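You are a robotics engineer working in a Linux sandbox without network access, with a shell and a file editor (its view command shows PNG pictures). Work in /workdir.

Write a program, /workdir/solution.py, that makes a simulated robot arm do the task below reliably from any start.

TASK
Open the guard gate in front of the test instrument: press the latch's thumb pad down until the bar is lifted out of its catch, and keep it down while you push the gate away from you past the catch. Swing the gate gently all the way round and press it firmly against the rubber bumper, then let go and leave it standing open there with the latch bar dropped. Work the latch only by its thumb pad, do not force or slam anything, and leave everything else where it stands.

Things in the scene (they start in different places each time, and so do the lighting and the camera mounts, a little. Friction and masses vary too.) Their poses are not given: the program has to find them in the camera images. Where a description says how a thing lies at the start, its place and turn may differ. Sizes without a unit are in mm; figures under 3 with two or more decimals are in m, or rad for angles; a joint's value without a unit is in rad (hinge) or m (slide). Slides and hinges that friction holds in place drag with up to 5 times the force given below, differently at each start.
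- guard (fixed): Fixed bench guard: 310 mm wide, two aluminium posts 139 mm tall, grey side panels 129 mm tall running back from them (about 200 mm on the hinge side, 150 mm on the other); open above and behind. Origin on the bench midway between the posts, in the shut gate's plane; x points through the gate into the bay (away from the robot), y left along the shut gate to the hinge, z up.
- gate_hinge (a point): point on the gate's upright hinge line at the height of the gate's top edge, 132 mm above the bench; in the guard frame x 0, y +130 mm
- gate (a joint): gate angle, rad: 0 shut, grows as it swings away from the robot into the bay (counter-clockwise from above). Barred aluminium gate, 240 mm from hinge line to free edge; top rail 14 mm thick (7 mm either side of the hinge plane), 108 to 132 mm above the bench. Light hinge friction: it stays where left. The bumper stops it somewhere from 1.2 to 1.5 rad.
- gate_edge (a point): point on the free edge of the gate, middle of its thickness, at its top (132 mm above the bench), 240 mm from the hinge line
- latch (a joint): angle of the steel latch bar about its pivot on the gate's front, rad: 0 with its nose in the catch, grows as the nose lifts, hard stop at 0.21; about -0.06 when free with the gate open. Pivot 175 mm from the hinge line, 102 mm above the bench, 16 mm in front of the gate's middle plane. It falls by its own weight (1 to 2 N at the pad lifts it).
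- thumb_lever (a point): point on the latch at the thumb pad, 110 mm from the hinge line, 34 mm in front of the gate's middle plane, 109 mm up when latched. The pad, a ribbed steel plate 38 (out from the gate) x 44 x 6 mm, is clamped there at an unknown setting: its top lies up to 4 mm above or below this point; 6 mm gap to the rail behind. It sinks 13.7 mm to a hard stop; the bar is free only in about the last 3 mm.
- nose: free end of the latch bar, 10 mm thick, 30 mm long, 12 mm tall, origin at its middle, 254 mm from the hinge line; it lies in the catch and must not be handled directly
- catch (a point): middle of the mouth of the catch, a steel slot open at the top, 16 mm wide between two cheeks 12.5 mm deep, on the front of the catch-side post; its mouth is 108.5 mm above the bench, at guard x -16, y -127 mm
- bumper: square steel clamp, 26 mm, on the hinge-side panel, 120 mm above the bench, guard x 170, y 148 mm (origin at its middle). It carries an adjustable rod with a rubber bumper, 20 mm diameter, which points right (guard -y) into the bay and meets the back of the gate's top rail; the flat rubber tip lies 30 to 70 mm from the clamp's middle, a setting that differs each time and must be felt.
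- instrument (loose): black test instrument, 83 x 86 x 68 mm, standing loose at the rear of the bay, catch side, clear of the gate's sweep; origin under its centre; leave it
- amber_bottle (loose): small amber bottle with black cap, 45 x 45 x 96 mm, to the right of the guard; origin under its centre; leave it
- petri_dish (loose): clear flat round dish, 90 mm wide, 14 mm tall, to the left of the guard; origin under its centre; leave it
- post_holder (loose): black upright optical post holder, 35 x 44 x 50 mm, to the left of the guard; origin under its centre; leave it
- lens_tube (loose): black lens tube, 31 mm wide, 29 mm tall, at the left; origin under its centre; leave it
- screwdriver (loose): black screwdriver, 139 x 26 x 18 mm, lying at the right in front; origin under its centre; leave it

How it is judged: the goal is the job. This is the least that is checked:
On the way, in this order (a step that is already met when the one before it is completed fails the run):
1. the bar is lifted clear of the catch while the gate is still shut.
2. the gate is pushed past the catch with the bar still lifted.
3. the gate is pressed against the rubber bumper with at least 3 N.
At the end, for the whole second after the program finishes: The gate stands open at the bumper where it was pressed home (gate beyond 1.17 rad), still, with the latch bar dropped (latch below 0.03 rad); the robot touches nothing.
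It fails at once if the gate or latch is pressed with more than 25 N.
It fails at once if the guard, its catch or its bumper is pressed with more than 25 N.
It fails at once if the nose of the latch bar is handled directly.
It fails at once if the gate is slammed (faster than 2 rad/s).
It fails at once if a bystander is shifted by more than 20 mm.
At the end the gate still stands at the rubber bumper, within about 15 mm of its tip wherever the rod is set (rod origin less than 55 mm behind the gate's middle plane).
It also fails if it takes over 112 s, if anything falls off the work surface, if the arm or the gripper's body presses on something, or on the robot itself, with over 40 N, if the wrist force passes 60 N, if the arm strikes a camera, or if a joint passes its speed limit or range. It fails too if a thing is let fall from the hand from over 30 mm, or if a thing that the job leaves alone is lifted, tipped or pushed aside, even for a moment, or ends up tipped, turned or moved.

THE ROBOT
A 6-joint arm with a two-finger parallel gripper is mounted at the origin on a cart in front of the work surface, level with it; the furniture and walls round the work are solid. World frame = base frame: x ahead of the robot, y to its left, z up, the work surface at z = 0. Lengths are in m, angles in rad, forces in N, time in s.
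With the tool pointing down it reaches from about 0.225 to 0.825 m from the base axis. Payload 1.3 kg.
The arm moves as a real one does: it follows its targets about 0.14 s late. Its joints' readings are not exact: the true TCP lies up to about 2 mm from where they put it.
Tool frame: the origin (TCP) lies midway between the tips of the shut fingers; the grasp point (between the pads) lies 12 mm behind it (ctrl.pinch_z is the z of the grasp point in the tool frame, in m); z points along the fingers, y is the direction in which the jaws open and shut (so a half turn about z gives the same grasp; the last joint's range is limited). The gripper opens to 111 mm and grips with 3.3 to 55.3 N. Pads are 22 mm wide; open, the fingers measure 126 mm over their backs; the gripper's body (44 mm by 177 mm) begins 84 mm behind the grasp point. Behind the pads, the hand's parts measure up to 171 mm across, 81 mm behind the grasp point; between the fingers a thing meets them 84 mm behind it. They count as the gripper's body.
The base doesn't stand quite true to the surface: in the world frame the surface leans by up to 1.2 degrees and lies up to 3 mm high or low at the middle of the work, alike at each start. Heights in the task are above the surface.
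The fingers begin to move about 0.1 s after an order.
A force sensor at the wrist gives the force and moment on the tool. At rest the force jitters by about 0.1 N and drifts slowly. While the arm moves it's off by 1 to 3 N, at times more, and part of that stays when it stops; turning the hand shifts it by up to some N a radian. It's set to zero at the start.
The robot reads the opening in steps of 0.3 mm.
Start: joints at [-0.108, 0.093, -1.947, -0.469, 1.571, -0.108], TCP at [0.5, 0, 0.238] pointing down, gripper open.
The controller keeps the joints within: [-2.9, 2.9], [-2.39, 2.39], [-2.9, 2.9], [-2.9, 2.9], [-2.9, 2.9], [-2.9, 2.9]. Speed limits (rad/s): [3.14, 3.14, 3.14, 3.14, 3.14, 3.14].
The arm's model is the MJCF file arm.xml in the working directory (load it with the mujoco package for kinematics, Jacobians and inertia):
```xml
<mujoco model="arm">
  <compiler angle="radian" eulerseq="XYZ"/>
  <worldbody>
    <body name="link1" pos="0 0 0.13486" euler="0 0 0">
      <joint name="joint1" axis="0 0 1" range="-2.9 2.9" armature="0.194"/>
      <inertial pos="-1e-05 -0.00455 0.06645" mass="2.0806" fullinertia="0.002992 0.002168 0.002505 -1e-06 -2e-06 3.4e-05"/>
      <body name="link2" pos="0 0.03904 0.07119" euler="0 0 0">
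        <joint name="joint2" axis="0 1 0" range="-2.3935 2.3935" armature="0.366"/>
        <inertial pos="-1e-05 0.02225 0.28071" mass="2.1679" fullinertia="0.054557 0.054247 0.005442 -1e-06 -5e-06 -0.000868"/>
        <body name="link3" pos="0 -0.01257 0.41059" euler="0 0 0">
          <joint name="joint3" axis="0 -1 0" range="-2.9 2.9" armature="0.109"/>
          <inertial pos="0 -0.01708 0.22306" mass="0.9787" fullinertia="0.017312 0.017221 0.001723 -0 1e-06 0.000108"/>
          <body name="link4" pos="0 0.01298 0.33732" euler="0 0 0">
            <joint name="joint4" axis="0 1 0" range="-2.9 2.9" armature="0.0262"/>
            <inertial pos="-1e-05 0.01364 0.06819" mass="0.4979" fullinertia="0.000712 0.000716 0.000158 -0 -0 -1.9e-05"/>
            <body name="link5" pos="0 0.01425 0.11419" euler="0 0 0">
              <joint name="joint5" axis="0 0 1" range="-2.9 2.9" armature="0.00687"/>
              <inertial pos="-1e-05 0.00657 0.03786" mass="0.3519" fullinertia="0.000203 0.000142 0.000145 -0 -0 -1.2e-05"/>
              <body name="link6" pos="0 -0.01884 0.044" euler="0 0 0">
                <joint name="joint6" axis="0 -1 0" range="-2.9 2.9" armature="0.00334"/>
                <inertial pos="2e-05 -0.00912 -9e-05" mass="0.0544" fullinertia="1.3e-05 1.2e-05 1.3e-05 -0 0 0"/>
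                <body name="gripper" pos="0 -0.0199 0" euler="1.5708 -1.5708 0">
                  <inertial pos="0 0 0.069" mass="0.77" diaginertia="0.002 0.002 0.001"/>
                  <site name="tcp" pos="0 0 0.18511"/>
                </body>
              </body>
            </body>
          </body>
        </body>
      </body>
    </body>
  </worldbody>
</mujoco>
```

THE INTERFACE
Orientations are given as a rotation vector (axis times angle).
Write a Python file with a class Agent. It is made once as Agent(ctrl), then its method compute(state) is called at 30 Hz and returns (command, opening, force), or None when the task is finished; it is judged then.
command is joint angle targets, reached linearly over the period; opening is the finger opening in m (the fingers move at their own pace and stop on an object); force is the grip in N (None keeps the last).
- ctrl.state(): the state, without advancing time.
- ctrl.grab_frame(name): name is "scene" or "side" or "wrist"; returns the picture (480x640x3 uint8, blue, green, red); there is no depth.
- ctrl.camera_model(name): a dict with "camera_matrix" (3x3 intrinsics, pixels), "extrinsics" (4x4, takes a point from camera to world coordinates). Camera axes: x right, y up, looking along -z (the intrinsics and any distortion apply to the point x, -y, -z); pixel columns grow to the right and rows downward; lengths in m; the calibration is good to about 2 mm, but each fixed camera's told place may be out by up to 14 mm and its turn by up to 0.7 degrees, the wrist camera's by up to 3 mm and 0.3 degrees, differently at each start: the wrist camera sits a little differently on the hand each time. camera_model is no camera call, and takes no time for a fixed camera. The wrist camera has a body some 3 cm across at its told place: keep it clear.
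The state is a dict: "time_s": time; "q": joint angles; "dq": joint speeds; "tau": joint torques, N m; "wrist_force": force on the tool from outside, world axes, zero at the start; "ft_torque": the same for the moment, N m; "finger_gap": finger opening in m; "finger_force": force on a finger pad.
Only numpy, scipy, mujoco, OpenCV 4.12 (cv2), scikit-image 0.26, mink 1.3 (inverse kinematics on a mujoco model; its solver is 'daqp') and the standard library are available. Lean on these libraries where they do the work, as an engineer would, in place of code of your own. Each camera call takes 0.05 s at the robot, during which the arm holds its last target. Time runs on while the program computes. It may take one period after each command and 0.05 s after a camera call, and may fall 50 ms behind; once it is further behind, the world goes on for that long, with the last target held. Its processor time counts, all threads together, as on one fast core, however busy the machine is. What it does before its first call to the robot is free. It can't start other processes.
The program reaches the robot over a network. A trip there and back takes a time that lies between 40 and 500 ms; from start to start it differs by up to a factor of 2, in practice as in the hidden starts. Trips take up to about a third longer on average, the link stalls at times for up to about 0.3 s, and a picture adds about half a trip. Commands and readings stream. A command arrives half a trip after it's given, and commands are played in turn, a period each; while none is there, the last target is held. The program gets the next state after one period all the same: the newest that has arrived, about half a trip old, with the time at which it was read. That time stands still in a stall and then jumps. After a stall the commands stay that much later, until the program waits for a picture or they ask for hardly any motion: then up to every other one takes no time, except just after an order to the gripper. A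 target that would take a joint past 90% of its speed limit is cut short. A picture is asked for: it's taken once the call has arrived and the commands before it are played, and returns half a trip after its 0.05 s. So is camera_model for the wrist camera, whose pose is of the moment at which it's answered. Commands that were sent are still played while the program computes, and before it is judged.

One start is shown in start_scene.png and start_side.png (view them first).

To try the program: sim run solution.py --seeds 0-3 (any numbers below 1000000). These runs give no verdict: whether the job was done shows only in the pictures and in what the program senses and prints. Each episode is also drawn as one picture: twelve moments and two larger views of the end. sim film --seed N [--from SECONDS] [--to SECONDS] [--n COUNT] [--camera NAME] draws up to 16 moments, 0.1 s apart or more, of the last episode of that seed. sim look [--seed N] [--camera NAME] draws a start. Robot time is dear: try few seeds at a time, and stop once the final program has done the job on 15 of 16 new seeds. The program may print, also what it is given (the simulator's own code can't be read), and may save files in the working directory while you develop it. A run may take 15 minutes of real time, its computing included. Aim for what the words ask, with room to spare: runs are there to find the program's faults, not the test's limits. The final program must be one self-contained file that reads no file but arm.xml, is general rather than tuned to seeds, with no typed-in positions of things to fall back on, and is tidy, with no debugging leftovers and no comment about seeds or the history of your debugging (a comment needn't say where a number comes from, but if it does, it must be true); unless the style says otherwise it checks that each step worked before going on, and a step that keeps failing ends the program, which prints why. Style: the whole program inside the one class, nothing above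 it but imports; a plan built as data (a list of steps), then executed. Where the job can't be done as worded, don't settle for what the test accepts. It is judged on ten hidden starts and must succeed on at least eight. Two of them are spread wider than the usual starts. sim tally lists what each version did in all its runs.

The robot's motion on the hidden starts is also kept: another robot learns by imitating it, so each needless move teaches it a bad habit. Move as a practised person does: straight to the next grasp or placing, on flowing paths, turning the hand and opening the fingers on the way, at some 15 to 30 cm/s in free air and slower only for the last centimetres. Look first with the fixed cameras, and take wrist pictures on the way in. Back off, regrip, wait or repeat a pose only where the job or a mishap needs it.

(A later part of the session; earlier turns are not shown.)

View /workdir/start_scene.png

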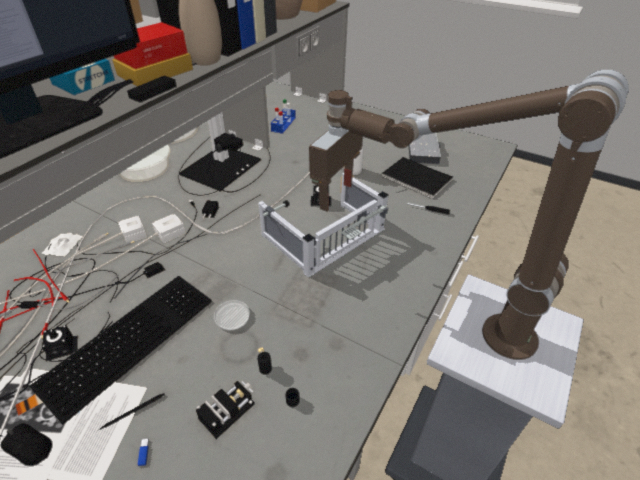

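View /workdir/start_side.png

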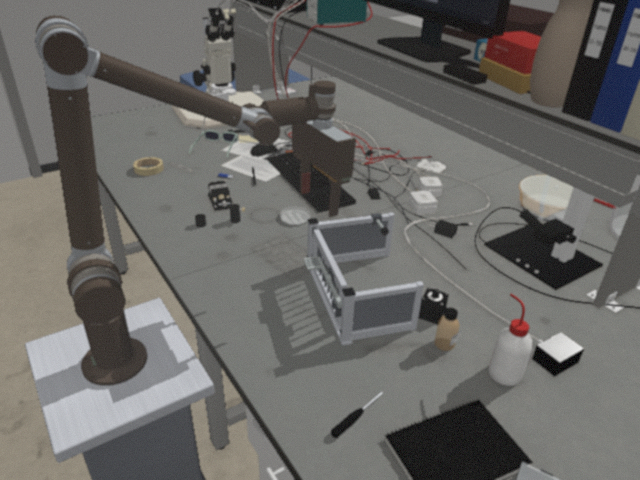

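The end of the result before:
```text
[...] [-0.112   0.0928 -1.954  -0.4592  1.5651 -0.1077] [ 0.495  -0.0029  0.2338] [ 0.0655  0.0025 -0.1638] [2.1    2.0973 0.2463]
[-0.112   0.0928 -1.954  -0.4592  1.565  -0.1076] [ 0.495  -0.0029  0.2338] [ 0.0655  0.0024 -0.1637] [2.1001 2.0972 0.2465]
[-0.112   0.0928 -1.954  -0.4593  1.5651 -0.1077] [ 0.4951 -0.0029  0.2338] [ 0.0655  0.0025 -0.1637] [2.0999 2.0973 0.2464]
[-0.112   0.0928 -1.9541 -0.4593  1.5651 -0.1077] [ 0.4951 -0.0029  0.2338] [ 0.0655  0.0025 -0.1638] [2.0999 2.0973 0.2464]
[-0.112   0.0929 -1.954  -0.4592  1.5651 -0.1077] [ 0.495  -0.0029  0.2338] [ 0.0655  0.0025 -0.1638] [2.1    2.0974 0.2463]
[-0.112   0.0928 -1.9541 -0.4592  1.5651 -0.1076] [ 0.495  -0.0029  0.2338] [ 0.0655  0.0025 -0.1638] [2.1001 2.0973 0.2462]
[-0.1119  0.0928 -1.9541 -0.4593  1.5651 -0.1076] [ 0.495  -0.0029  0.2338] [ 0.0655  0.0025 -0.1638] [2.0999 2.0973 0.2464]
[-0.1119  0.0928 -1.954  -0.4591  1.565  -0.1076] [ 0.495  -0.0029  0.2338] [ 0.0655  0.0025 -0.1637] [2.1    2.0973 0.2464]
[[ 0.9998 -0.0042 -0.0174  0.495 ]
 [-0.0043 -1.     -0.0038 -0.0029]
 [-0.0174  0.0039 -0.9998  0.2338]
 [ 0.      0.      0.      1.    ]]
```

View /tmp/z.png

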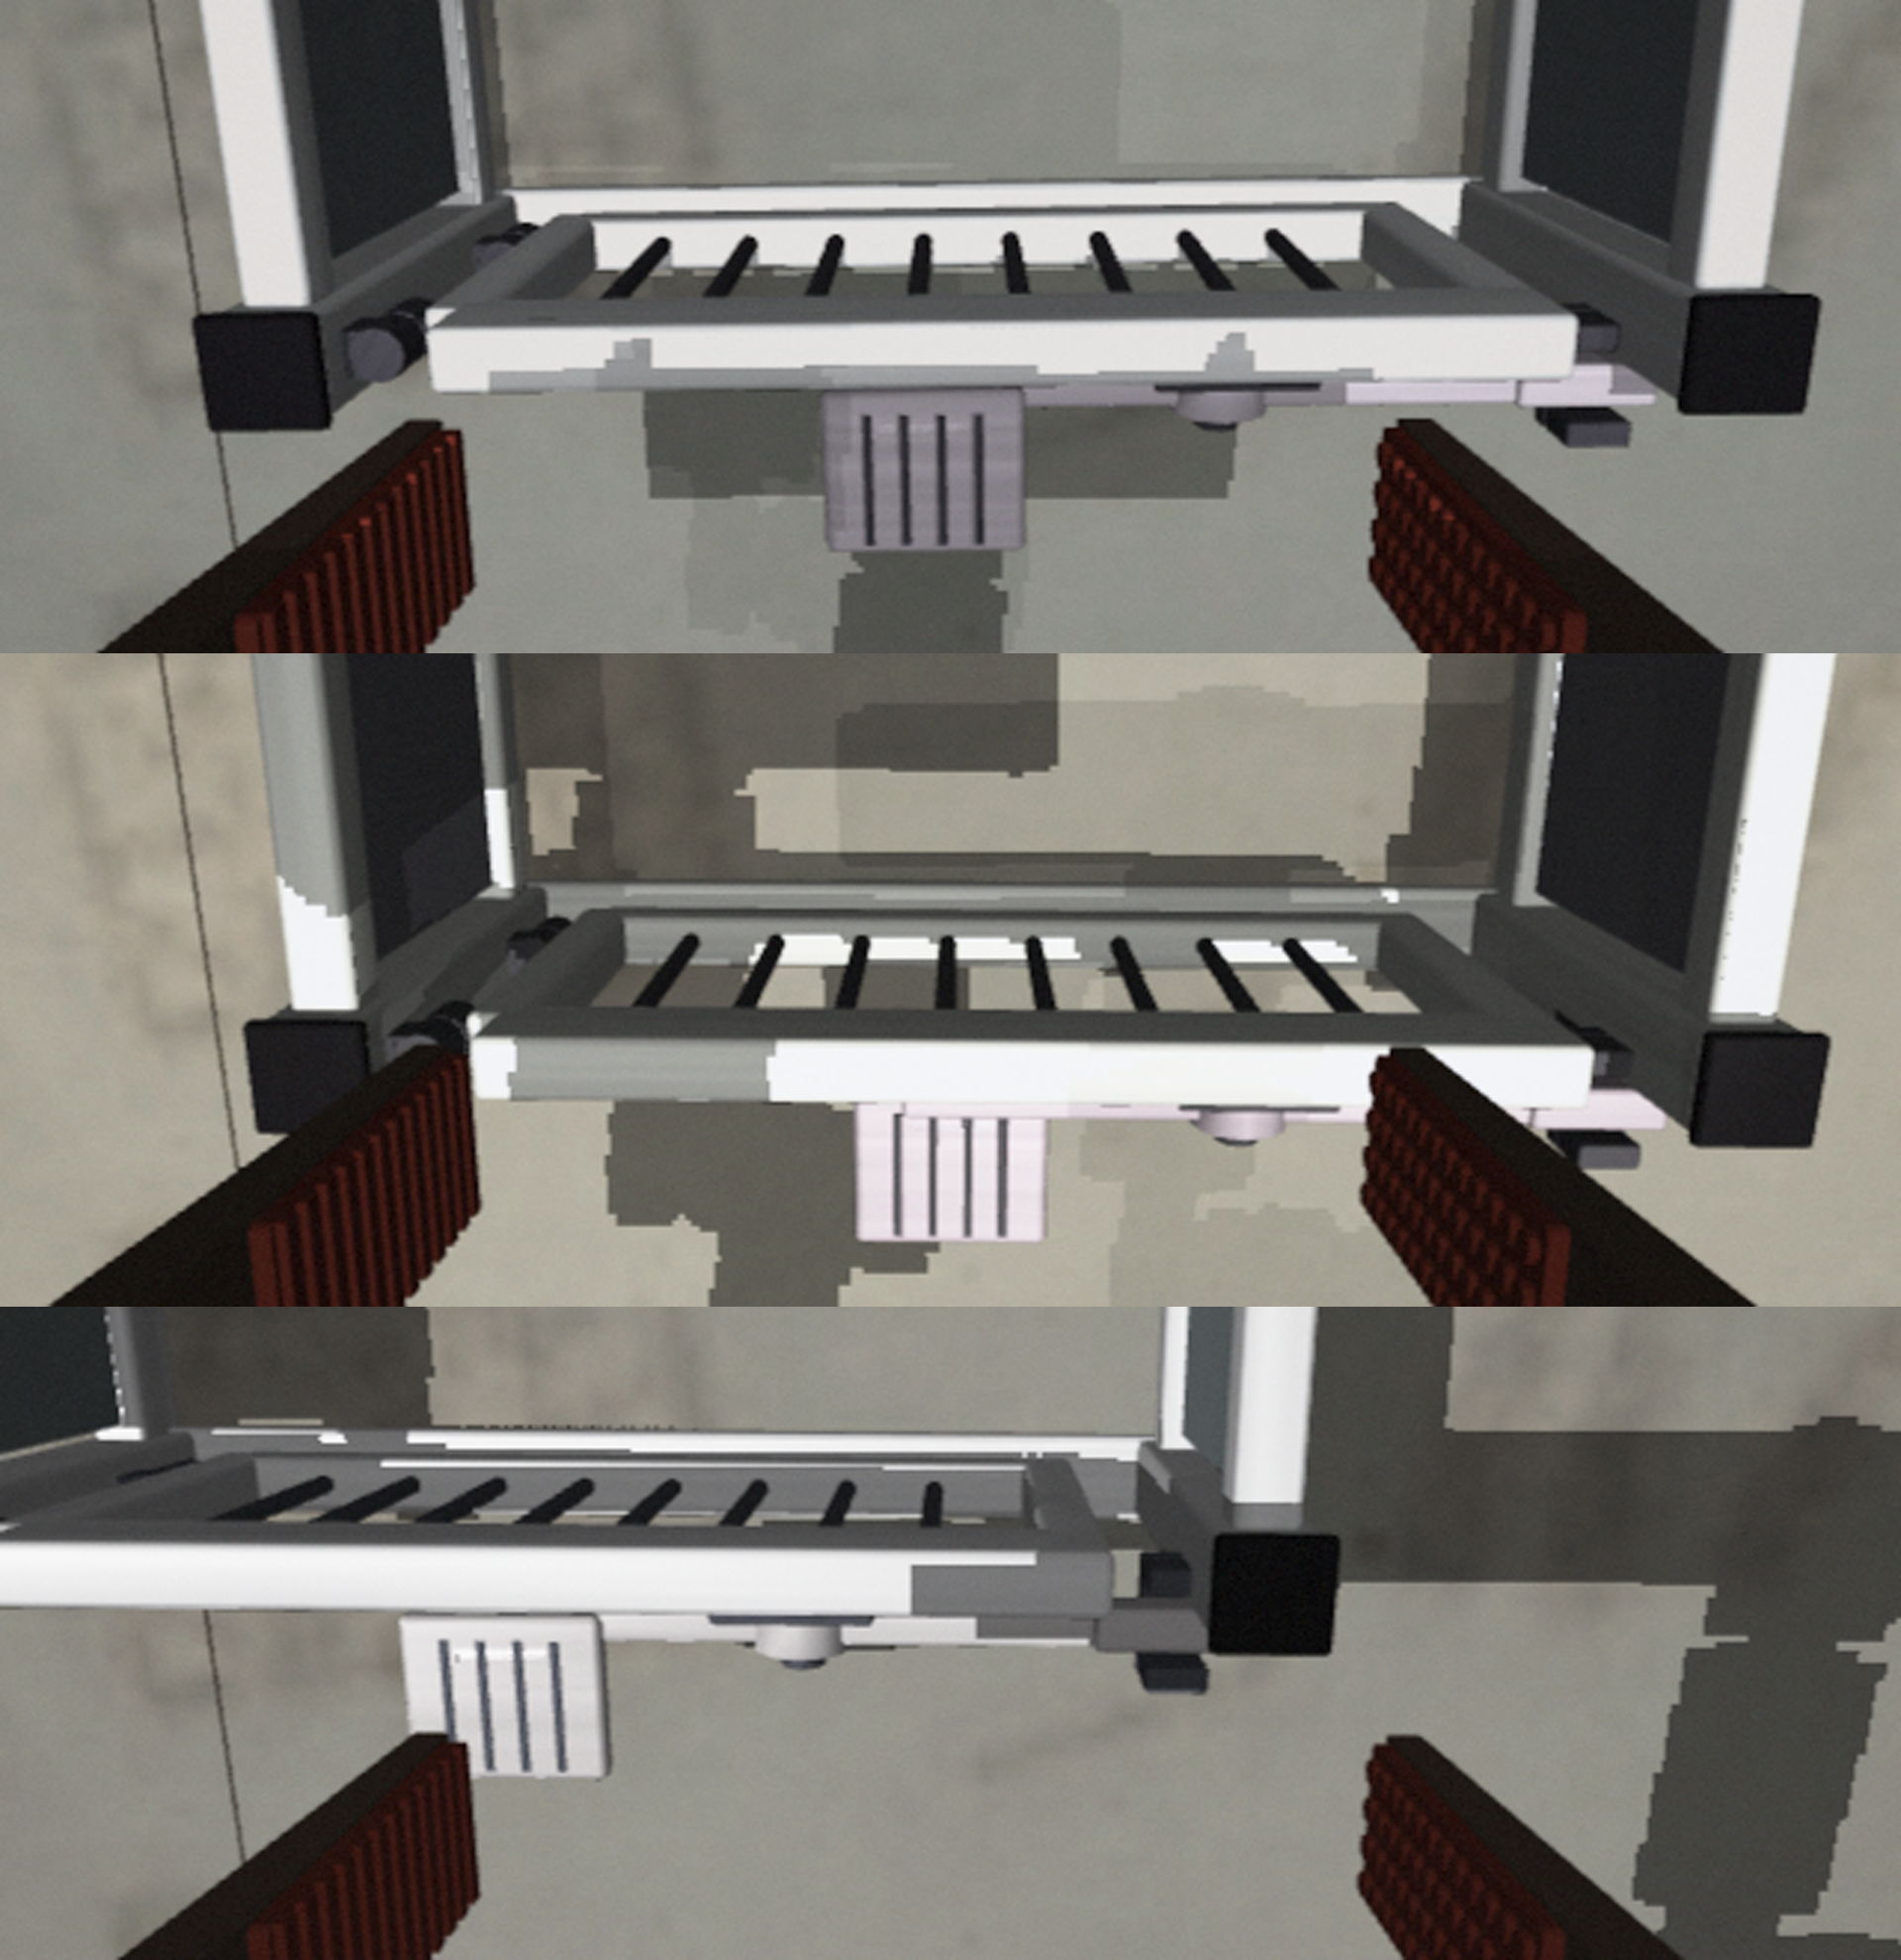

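```bash
cd /workdir; cat > /tmp/m3.py <<'E'
import pickle,glob,cv2,numpy as np
np.set_printoptions(precision=1,suppress=True,linewidth=150)
D=[pickle.load(open(f,'rb')) for f in sorted(glob.glob('data/s*.pkl'))]
d=D[5];K=d['wrist_m']['camera_matrix'];E=d['wrist_m']['extrinsics']
def bp(p,z):
    u=(p[0]*1920/1901+.5)/3-.5;v=(p[1]*1920/1901+.5)/3-.5+140
    r=E[:3,:3]@(np.linalg.inv(K)@[u,v,1]*[1,-1,-1]);return (E[:3,3]+r*(z-E[2,3])/r[2])[:2]*1000
for dz in (0,):
    L=np.array([bp(p,.139+dz) for p in [(194,315),(321,311),(331,428),(207,430)]]);R=np.array([bp(p,.139+dz) for p in [(1692,295),(1820,295),(1803,412),(1679,413)]])
    o=(L.mean(0)+R.mean(0))/2;y=L.mean(0)-R.mean(0);print(o,np.linalg.norm(y));y/=np.linalg.norm(y);x=np.array([y[1],-y[0]]);G=lambda p:(p-o)@np.c_[x,y]
    print(G(L),G(R))
    for n,z,ps in [('rail',.132,[(428,328),(433,391),(1577,316),(1573,375)]),('hinge',.125,[(375,355)]),('pad',.111,[(823,392),(829,550),(1024,548),(1025,390),(866,415),(871,544),(904,415),(907,544),(941,415),(943,544),(979,415),(980,544)]),('side',.129,[(201,0),(271,0),(246,305),(309,305),(1732,0),(1802,0),(1699,288),(1763,288)]),('pivot',.102,[(1220,410)]),('barfoot',.03,[(662,243),(750,242),(836,240),(923,239),(1010,238),(1097,237),(1185,236),(1273,235)])]:
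        print(n,[G(bp(p,z+dz)) for p in ps])
E
python /tmp/m3.py
```

```text
[483.7 -17.6] 285.34477723272016
[[ 11.4 154.4]
 [ 11.9 130.1]
 [-11.6 131. ]
 [-11.7 155.1]] [[  11.9 -130.4]
 [  11.6 -154.7]
 [ -11.8 -154.8]
 [ -11.7 -130.7]]
rail [array([  6.4, 112.8]), array([ -6.6, 113.2]), array([   6.1, -112.2]), array([  -6. , -112.6])]
hinge [array([ -1.1, 126.8])]
pad [array([-14.7,  37.8]), array([-51.3,  37.7]), array([-51.4,  -5.3]), array([-14.8,  -5.4]), array([-20. ,  28.8]), array([-50. ,  28.4]), array([-20.1,  20.6]), array([-50.1,  20.5]), array([-20.2,  12.6]), array([-50.2,  12.5]), array([-20.3,   4.5]), array([-50.3,   4.4])]
side [array([ 69.6, 149.8]), array([ 69.5, 136.8]), array([ 10.7, 149.4]), array([ 10.5, 136.9]), array([  66.3, -136.5]), array([  66.2, -149.6]), array([  10.7, -137.1]), array([  10.6, -149.8])]
pivot [array([-22.9, -49.2])]
barfoot [array([ 0.9, 86.9]), array([ 0.9, 63.3]), array([ 1.2, 40.3]), array([ 1.2, 17.1]), array([ 1.2, -6.2]), array([  1.2, -29.4]), array([  1.1, -53. ]), array([  1.1, -76.5])]
```

```bash
cd /workdir; cat > per.py <<'E'
import cv2, numpy as np
from scipy.ndimage import map_coordinates, maximum_filter
from scipy.optimize import least_squares
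from scipy.spatial.transform import Rotation
class P:
    # Top faces of the guard in its own frame: x from, x to, y from, y to, height, shade (+ light, - dark).
    CAPS = [(-0.012, 0.012, 0.134, 0.158, 0.139, -1), (-0.012, 0.012, -0.152, -0.128, 0.139, -1)]
    SIDE_RAILS = [(0.014, 0.195, 0.1395, 0.1525, 0.129, 1), (0.014, 0.145, -0.1465, -0.1335, 0.129, 1)]
    TOP_RAIL = (-0.0065, 0.0065, -0.110, 0.116, 0.132, 1)
    RAIL_TOP=0.132
    @staticmethod
    def project(view, points):
        local = (points - view["pose"][:3, 3]) @ view["pose"][:3, :3] * (1, -1, -1)
        pixels = local @ view["K"].T
        return pixels[..., :2] / pixels[..., 2:]
    @staticmethod
    def frame(position, rotvec):
        pose = np.eye(4)
        pose[:3, :3] = Rotation.from_rotvec(rotvec).as_matrix()
        pose[:3, 3] = position
        return pose
    @staticmethod
    def place(pose, points):
        return np.asarray(points) @ pose[:3, :3].T + pose[:3, 3]
    @staticmethod
    def corners(face):
        x0, x1, y0, y1, z, _ = face
        return np.array([(x0, y0, z), (x1, y0, z), (x1, y1, z), (x0, y1, z)])
    def match_maps(self, view, centre, reach, cell, yaws):
        """Score every place and turn of the guard against the picture laid flat at rail height."""
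        half = round(0.26 / cell)
        span = round(reach / cell) + half
        offsets = np.arange(-span, span + 1) * cell
        gx, gy = np.meshgrid(centre[0] + offsets, centre[1] + offsets)
        uv = self.project(view, np.dstack([gx, gy, np.full_like(gx, self.RAIL_TOP)])).astype(np.float32)
        flat = cv2.remap(view["shade"], uv, None, cv2.INTER_LINEAR, borderMode=cv2.BORDER_REPLICATE)
        seen = cv2.remap(np.ones_like(view["shade"]), uv, None, cv2.INTER_NEAREST)
        blur = lambda image, size: cv2.GaussianBlur(image, (0, 0), size / cell)
        light = np.tanh((blur(flat, 0.003) - blur(flat, 0.010)) / 0.12) * seen
        dark = np.tanh((blur(flat, 0.005) - blur(flat, 0.016)) / 0.35) * seen
        sight = np.array([*centre, self.RAIL_TOP]) - view["pose"][:3, 3]
        maps = []
        for yaw in yaws:
            score = 0
            for image, faces in ((light, self.SIDE_RAILS + [self.TOP_RAIL]), (dark, self.CAPS)):
                template = np.zeros((2 * half + 1,) * 2, np.uint8)
                for face in faces:
                    points = self.place(self.frame((0, 0, 0), (0, 0, yaw)), self.corners(face))
                    points -= sight * (face[4] - self.RAIL_TOP) / sight[2]
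                    cv2.fillConvexPoly(template, np.int32((points[:, :2] / cell + half) * 16), 255, cv2.LINE_AA, 4)
                weights = np.float32(template) * np.float32(faces[0][5] / (2.0 * template.sum()))
                score = score + cv2.matchTemplate(image, weights, cv2.TM_CCORR)
            maps.append(score)
        return np.array(maps)
E
cat > t1.py <<'E'
import pickle,glob,time
from per import *
np.set_printoptions(precision=3,suppress=True,linewidth=150)
cv2.setNumThreads(1)
D=[pickle.load(open(f,'rb')) for f in sorted(glob.glob('data/s*.pkl'))]
p=P()
def V(d,n): return dict(shade=np.log(np.float32(cv2.cvtColor(d[n],cv2.COLOR_BGR2GRAY))+15),K=d[n+'_m']['camera_matrix'],pose=d[n+'_m']['extrinsics'])
if __name__=='__main__':
  yaws=np.arange(-1.2,1.21,.06);c=np.array([.5,0]);cell=.005;reach=.4
  for d in D:
    t=time.process_time()
    M=[p.match_maps(V(d,n),c,reach,cell,yaws) for n in ('scene','side')]
    J=sum(maximum_filter(m,(1,7,7)) for m in M)/2
    t=time.process_time()-t
    s=''
    for m in M+[J]:
        k,j,i=np.unravel_index(m.argmax(),m.shape);b=m.max();m=m.copy();m[max(k-4,0):k+5,max(j-10,0):j+11,max(i-10,0):i+11]=0
        s+=' | %s %.2f %.2f'%(np.array([c[0]-reach+i*cell,c[1]-reach+j*cell,yaws[k]]),b,m.max())
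    print(s,round(t,2))
E
python t1.py
```

```text
 | [ 0.49  -0.045 -0.24 ] 0.43 0.33 | [ 0.66 -0.23 -0.84] 0.44 0.42 | [ 0.475 -0.06  -0.24 ] 0.42 0.31 0.21
 | [0.445 0.155 0.42 ] 0.45 0.44 | [0.435 0.115 0.42 ] 0.43 0.41 | [0.43  0.135 0.42 ] 0.41 0.33 0.19
 | [0.485 0.1   0.   ] 0.48 0.41 | [0.51  0.085 0.   ] 0.55 0.43 | [0.495 0.085 0.   ] 0.52 0.33 0.19
 | [ 0.865 -0.01   0.18 ] 0.42 0.40 | [ 0.485  0.395 -0.9  ] 0.41 0.40 | [ 0.46  -0.005  0.54 ] 0.32 0.31 0.19
 | [ 0.49  -0.025 -0.48 ] 0.43 0.37 | [ 0.48  -0.035 -0.48 ] 0.43 0.33 | [ 0.475 -0.04  -0.48 ] 0.43 0.28 0.19
 | [ 0.88 -0.01  0.18] 0.42 0.42 | [ 0.495 -0.01   0.   ] 0.52 0.50 | [ 0.485 -0.025  0.   ] 0.46 0.38 0.19
 | [ 0.475 -0.035  0.   ] 0.50 0.45 | [ 0.46 -0.02  0.  ] 0.53 0.52 | [ 0.46  -0.035  0.   ] 0.52 0.34 0.19
 | [0.435 0.145 0.24 ] 0.46 0.38 | [0.445 0.13  0.24 ] 0.44 0.36 | [0.43 0.13 0.24] 0.45 0.30 0.19
 | [ 0.495 -0.01   0.24 ] 0.44 0.32 | [0.495 0.    0.24 ] 0.45 0.27 | [ 0.48  -0.015  0.24 ] 0.45 0.25 0.19
 | [0.505 0.09  0.54 ] 0.44 0.37 | [0.49  0.065 0.6  ] 0.39 0.34 | [0.49  0.075 0.54 ] 0.41 0.28 0.19
 | [ 0.45  -0.065 -0.12 ] 0.44 0.42 | [ 0.465 -0.05  -0.12 ] 0.49 0.31 | [ 0.45  -0.065 -0.12 ] 0.46 0.28 0.19
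 | [0.48  0.005 0.42 ] 0.47 0.44 | [ 0.475 -0.01   0.48 ] 0.44 0.35 | [ 0.465 -0.01   0.42 ] 0.44 0.32 0.19
```

```bash
cd /workdir; cat > t2.py <<'E'
from t1 import *
sel=[(0,'side',(0.485,-.055,-.24)),(9,'scene',(0.505,0.09,0.54)),(4,'side',(0.48,-0.035,-0.48)),(1,'scene',(0.445,0.155,0.42)),(2,'side',(.51,.085,0)),(6,'scene',(.475,-.035,0))]
out=[]
for i,n,(x,y,a) in sel:
    v=V(D[i],n);T=p.frame((x,y,0),(0,0,a))
    # rectify each panel plane
    row=[]
    for yy in (.146,-.140):
        gx,gz=np.meshgrid(np.arange(-.03,.23,.0005),np.arange(.15,-.02,-.0005))
        uv=p.project(v,p.place(T,np.dstack([gx,gx*0+yy,gz]))).astype(np.float32)
        im=cv2.remap(D[i][n],uv,None,cv2.INTER_CUBIC)
        for X in (0,.05,.1,.15,.2):
            for Z in (0,.02,.115,.129): cv2.circle(im,(int((X+.03)*2000),int((.15-Z)*2000)),2,(0,0,255),-1)
        row.append(im)
    out.append(np.hstack(row))
cv2.imwrite('/tmp/z.png',np.vstack([np.hstack(out[i:i+2]) for i in (0,2,4)]))
E
python t2.py
```

View /tmp/z.png

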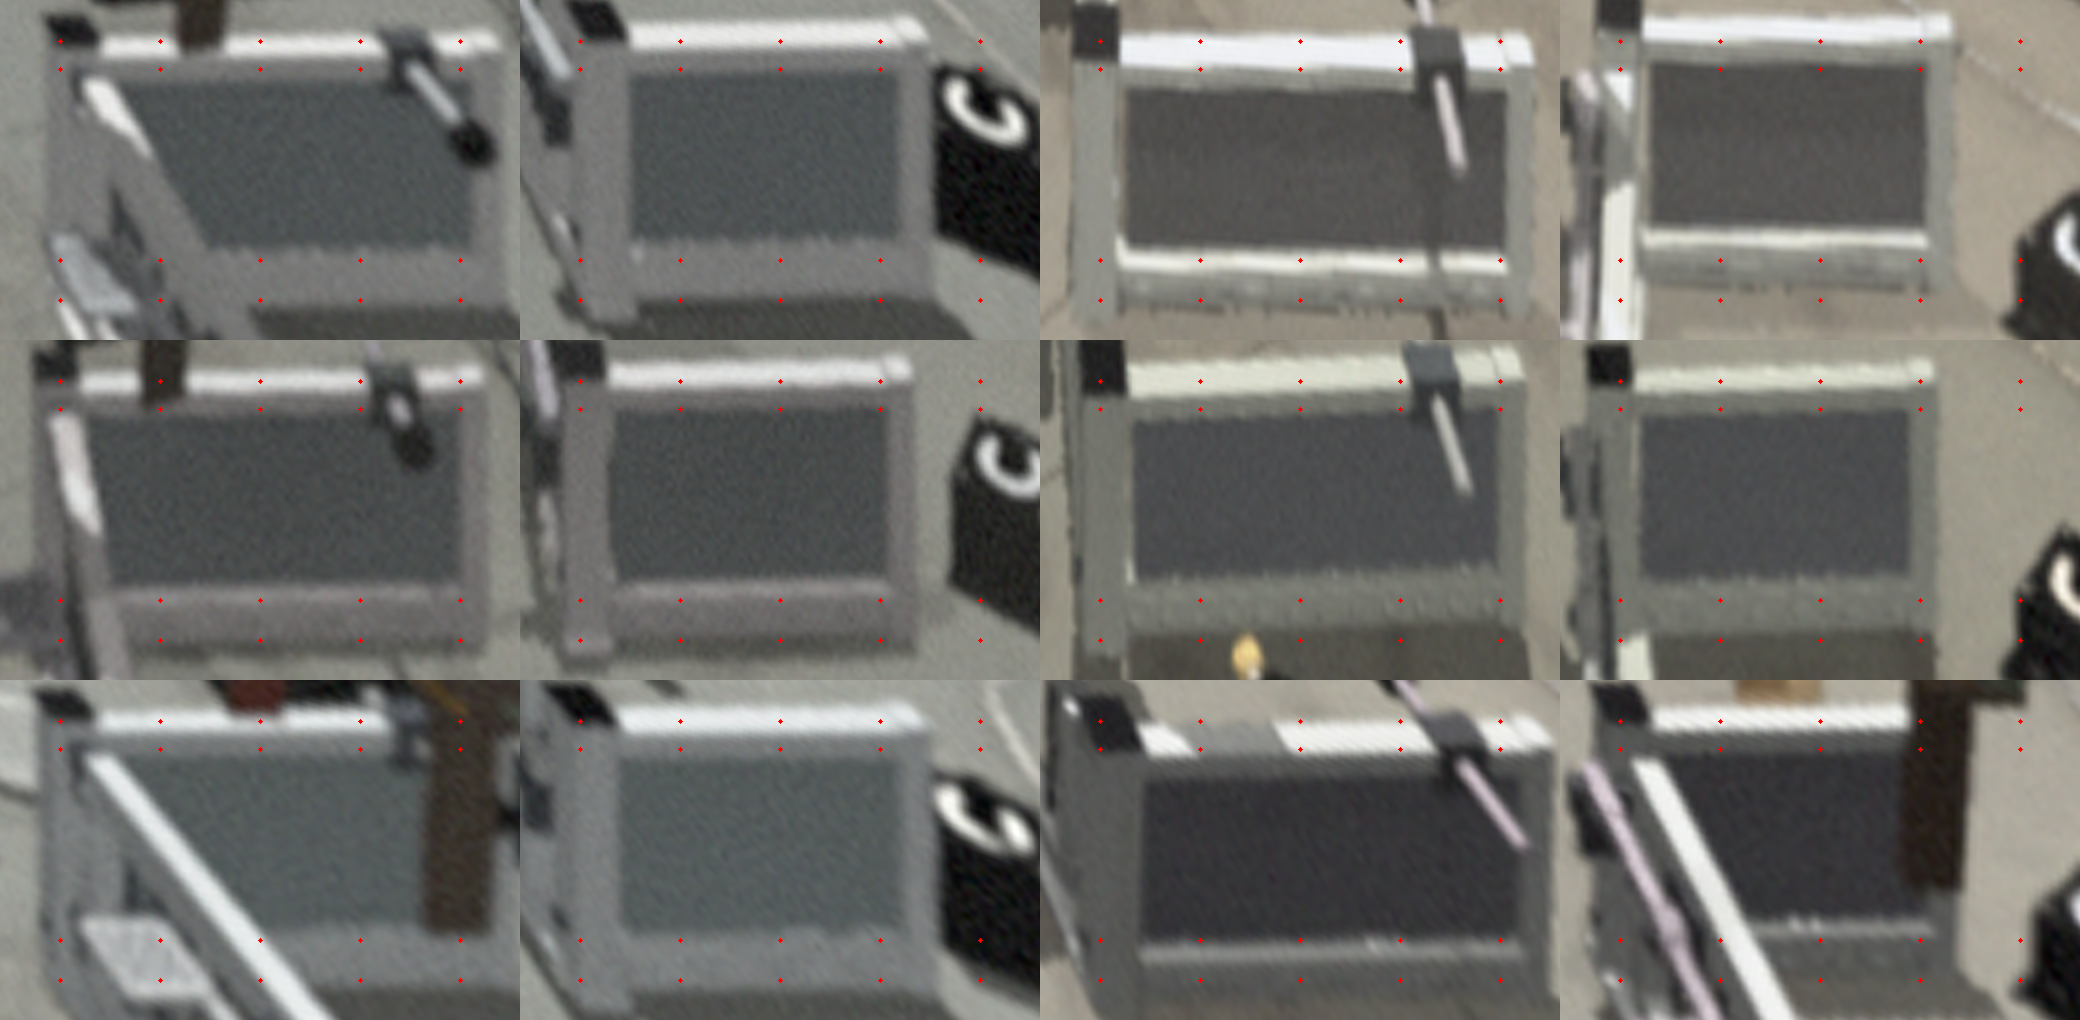

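```bash
cd /workdir; cat > per.py <<'E'
import cv2, numpy as np
from scipy.ndimage import map_coordinates, maximum_filter
from scipy.optimize import least_squares
from scipy.spatial.transform import Rotation
class P:
    # Faces of the guard that show in pictures, in the guard frame: two opposite corners and
    # a shade (+1 lighter, -1 darker than what borders it).
    CAPS = [((-0.012, 0.134, 0.139), (0.012, 0.158, 0.139), -1),
            ((-0.012, -0.152, 0.139), (0.012, -0.128, 0.139), -1)]
    RAILS = [((-0.0065, -0.110, 0.132), (0.0065, 0.116, 0.132), 1),
             ((0.014, 0.1395, 0.129), (0.210, 0.1525, 0.129), 1),
             ((0.014, -0.1465, 0.129), (0.162, -0.1335, 0.129), 1)]
    PANELS = [((0.015, 0.146, 0.026), (0.200, 0.146, 0.111), -1),
              ((0.015, -0.140, 0.026), (0.152, -0.140, 0.111), -1)]
    RAIL_TOP=0.132
    @staticmethod
    def project(view, points):
        local = (points - view["pose"][:3, 3]) @ view["pose"][:3, :3] * (1, -1, -1)
        pixels = local @ view["K"].T
        return pixels[..., :2] / pixels[..., 2:]
    @staticmethod
    def frame(position, rotvec):
        pose = np.eye(4)
        pose[:3, :3] = Rotation.from_rotvec(rotvec).as_matrix()
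        pose[:3, 3] = position
        return pose
    @staticmethod
    def place(pose, points):
        return np.asarray(points) @ pose[:3, :3].T + pose[:3, 3]
    @staticmethod
    def corners(face):
        (x0, y0, z0), (x1, y1, z1), _ = face
        return np.array([(x0, y0, z0), (x1, y0, z0), (x1, y1, z1), (x0, y1, z1)])

    def outline(self, faces, spacing):
        """Points along the borders of faces, each with the direction to its lighter side."""
        points, lighter = [], []
        for face in faces:
            corners = self.corners(face)
            for start, end in zip(corners, np.roll(corners, 1, axis=0)):
                count = int(np.clip(np.linalg.norm(end - start) / spacing, 0, 16))
                count = max(count, 5) if face in self.CAPS else count * (count > 1)
                inward = corners.mean(axis=0) - (start + end) / 2
                for share in np.linspace(0.15, 0.85, count):
                    points.append(start + share * (end - start))
                    lighter.append(face[2] * inward / np.linalg.norm(inward))
        return np.array(points), np.array(lighter)

    @staticmethod
    def sample(view, pixels):
        """Log brightness at pixels; NaN outside the picture."""
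        return map_coordinates(view["shade"], (pixels[..., 1], pixels[..., 0]), order=1, cval=np.nan)

    def slide_outline(self, view, guess, faces, reach, step, turns):
        """Best match of the outline near a guess (x, y, yaw): its score and its place."""
        points, lighter = self.outline(faces, 0.012)
        pairs = np.array([points + 0.004 * lighter, points - 0.004 * lighter])
        offsets = np.arange(-reach, reach + step / 2, step)
        shifts = np.array([(x, y, 0) for x in offsets for y in offsets])
        best = (-np.inf, guess)
        for yaw in guess[2] + turns:
            placed = self.place(self.frame((*guess[:2], 0), (0, 0, yaw)), pairs)
            pixels = self.project(view, placed[:, None] + shifts[:, None]).astype(np.float32)
            light, dark = (cv2.remap(view["shade"], uv, None, cv2.INTER_LINEAR, borderValue=np.nan) for uv in pixels)
            scores = np.nan_to_num(np.tanh((light - dark) / 0.15)).mean(axis=1)
            if scores.max() > best[0]:
                best = (scores.max(), np.array([*(guess[:2] + shifts[scores.argmax(), :2]), yaw]))
        return best

    def match_tops(self, view, centre, reach, cell, yaws):
        """Score every place and turn of the caps and rails on the picture laid flat at rail height."""
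        half = round(0.27 / cell)
        span = round(reach / cell) + half
        offsets = np.arange(-span, span + 1) * cell
        gx, gy = np.meshgrid(centre[0] + offsets, centre[1] + offsets)
        uv = self.project(view, np.dstack([gx, gy, np.full_like(gx, self.RAIL_TOP)])).astype(np.float32)
        flat = cv2.remap(view["shade"], uv, None, cv2.INTER_LINEAR, borderMode=cv2.BORDER_REPLICATE)
        blur = [cv2.GaussianBlur(flat, (0, 0), size / cell) for size in (0.003, 0.010, 0.005, 0.016)]
        layers = [(np.tanh((blur[0] - blur[1]) / 0.12), self.RAILS),
                  (np.tanh((blur[3] - blur[2]) / 0.25), self.CAPS)]
        sight = np.array([*centre, self.RAIL_TOP]) - view["pose"][:3, 3]
        scores = np.zeros((len(yaws),) + (2 * (span - half) + 1,) * 2, np.float32)
        for score, yaw in zip(scores, yaws):
            turn = self.frame((0, 0, 0), (0, 0, yaw))
            for image, faces in layers:
                template = np.zeros((2 * half + 1,) * 2, np.uint8)
                for face in faces:
                    points = self.place(turn, self.corners(face))
                    points -= np.outer(points[:, 2] - self.RAIL_TOP, sight / sight[2])
                    cv2.fillConvexPoly(template, np.int32((points[:, :2] / cell + half) * 16), 255, cv2.LINE_AA, 4)
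                score += cv2.matchTemplate(image, np.float32(template / template.sum()), cv2.TM_CCORR)
        return scores

    def search_guard(self, views):
        centre, reach, cell = np.array([0.525, 0.0]), 0.40, 0.005
        yaws = np.arange(-1.32, 1.33, 0.06)
        votes = sum(maximum_filter(self.match_tops(view, centre, reach, cell, yaws), (1, 7, 7)) for view in views)
        found = []
        for _ in range(8):
            k, row, col = np.unravel_index(votes.argmax(), votes.shape)
            votes[max(k - 2, 0):k + 3, max(row - 8, 0):row + 9, max(col - 8, 0):col + 9] = -np.inf
            guess = np.array([*(centre - reach + cell * np.array([col + 3, row + 3])), yaws[k]])
            fits = [self.slide_outline(view, guess, self.CAPS + self.RAILS + self.PANELS, 0.036, 0.004, np.array([-0.04, 0, 0.04])) for view in views]
            found.append((np.mean([f[0] for f in fits]), np.mean([f[1] for f in fits], axis=0),[f[0] for f in fits]))
        return found

    def fit_outline(self, view, guess):
        """Guard pose from the edges of a close picture, and the share of the outline that fits."""
        points, lighter = self.outline(self.CAPS + self.RAILS, 0.012)
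        params = np.array([guess[0], guess[1], 0, 0, 0, guess[2]])
        for window in (8, 4, 3):
            pose = self.frame(params[:3], params[3:])
            pixels = self.project(view, self.place(pose, points))
            normals = self.project(view, self.place(pose, points + 0.001 * lighter)) - pixels
            normals /= np.linalg.norm(normals, axis=1, keepdims=True)
            along = np.arange(-window, window + 0.1, 0.25)
            scan = pixels[:, None] + along[:, None] * normals[:, None]
            rise = np.exp(self.sample(view, scan + normals[:, None])) - np.exp(self.sample(view, scan - normals[:, None]))
            seen = np.isfinite(rise).all(axis=1)
            rise = np.nan_to_num(rise)
            sharp = seen & (rise.max(axis=1) > 10)
            edges = scan[np.arange(len(scan)), rise.argmax(axis=1)]

            def misfit(p):
                at = self.project(view, self.place(self.frame(p[:3], p[3:]), points))
                return np.r_[((at - edges) * normals).sum(axis=1)[sharp], p[2:5] / (0.01, 0.01, 0.01)]
            result = least_squares(misfit, params, loss="soft_l1", f_scale=0.7, x_scale=0.01)
            params = result.x
        self.dbg=(edges[sharp],result.fun[:-3],params)
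        return self.frame(params[:3], params[3:]), np.sum(np.abs(result.fun[:-3]) < 1.5) / max(seen.sum(), 1)
E
cat > t3.py <<'E'
from t1 import *
ims=[]
for d in D:
    t=time.process_time()
    F=p.search_guard([V(d,n) for n in ('scene','side')]);t1=time.process_time()
    k=np.argmax([f[0] for f in F]);g=F[k][1]
    w=V(d,'wrist')
    s,g2=p.slide_outline(w,g,p.CAPS+p.RAILS,.036,.003,np.arange(-.08,.081,.02))
    T,q=p.fit_outline(w,g2);t2=time.process_time()
    print(k,np.array(F[k][2]),np.array(sorted([f[0] for f in F])[::-1][:3]),g,round(s,2),p.dbg[2]*[1,1,1000,1000,1000,1],round(q,2),round(t1-t,2),round(t2-t1,2))
    im=d['wrist'].copy()
    for f in p.CAPS+p.RAILS+[((-.051,-.002,.109),(-.013,.042,.109),1)]:
        cv2.polylines(im,[np.int32(p.project(w,p.place(T,p.corners(f)))*16)],True,(0,255,0),1,cv2.LINE_AA,4)
    ims.append(im[:400])
cv2.imwrite('/tmp/z.png',np.vstack([np.hstack(ims[i:i+3]) for i in (0,3,6,9)]))
E
python t3.py
```

View /tmp/z.png

```text
0 [0.698 0.726] [0.712 0.408 0.23 ] [ 0.494 -0.053 -0.24 ] 0.48 [  0.508  -0.046  -1.534  -3.58  -12.307  -0.219] 0.88 0.64 0.09
0 [0.899 0.629] [0.764 0.308 0.256] [0.441 0.134 0.38 ] 0.45 [ 0.441  0.144 -0.784 -0.533 -0.713  0.402] 0.85 0.62 0.09
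0 [0.762 0.796] [0.779 0.233 0.181] [0.5  0.09 0.  ] 0.54 [ 0.5    0.071 -2.679 -4.762 -1.73  -0.013] 1.0 0.62 0.09
0 [0.658 0.546] [0.602 0.253 0.19 ] [ 0.472 -0.001  0.5  ] 0.56 [ 0.473  0.005 -1.65  -9.927 -5.446  0.506] 0.71 0.61 0.1
0 [0.708 0.867] [0.788 0.177 0.159] [ 0.486 -0.029 -0.48 ] 0.61 [ 0.494 -0.021 -4.176 -6.882 -6.918 -0.461] 0.83 0.6 0.09
0 [0.704 0.809] [0.757 0.201 0.184] [ 0.495 -0.014  0.02 ] 0.9 [  0.485  -0.021  -0.227 -11.255  -9.069   0.012] 0.92 0.57 0.09
0 [0.635 0.785] [0.71  0.214 0.191] [ 0.473 -0.028  0.   ] 0.75 [  0.47   -0.028  -3.653 -17.248  -8.691  -0.007] 0.8 0.63 0.1
0 [0.864 0.795] [0.83  0.467 0.219] [0.443 0.137 0.24 ] 0.5 [ 0.456  0.132 -0.146 -0.589 -0.587  0.245] 0.85 0.69 0.1
0 [0.722 0.757] [0.739 0.233 0.219] [ 0.495 -0.006  0.26 ] 0.71 [ 0.499 -0.013 -3.807 -5.306 -7.783  0.249] 0.9 0.66 0.1
0 [0.63  0.769] [0.699 0.376 0.35 ] [0.495 0.078 0.54 ] 0.45 [ 0.491  0.097 -2.586 -2.325  1.065  0.554] 0.98 0.64 0.09
0 [0.647 0.78 ] [0.714 0.339 0.192] [ 0.457 -0.058 -0.14 ] 0.57 [  0.456  -0.066  -3.651 -17.39  -14.322  -0.141] 0.92 0.67 0.09
0 [0.845 0.821] [0.833 0.185 0.176] [ 0.48  -0.005  0.46 ] 0.61 [  0.496  -0.011  -1.815 -23.545 -17.119   0.449] 0.81 0.64 0.1
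```

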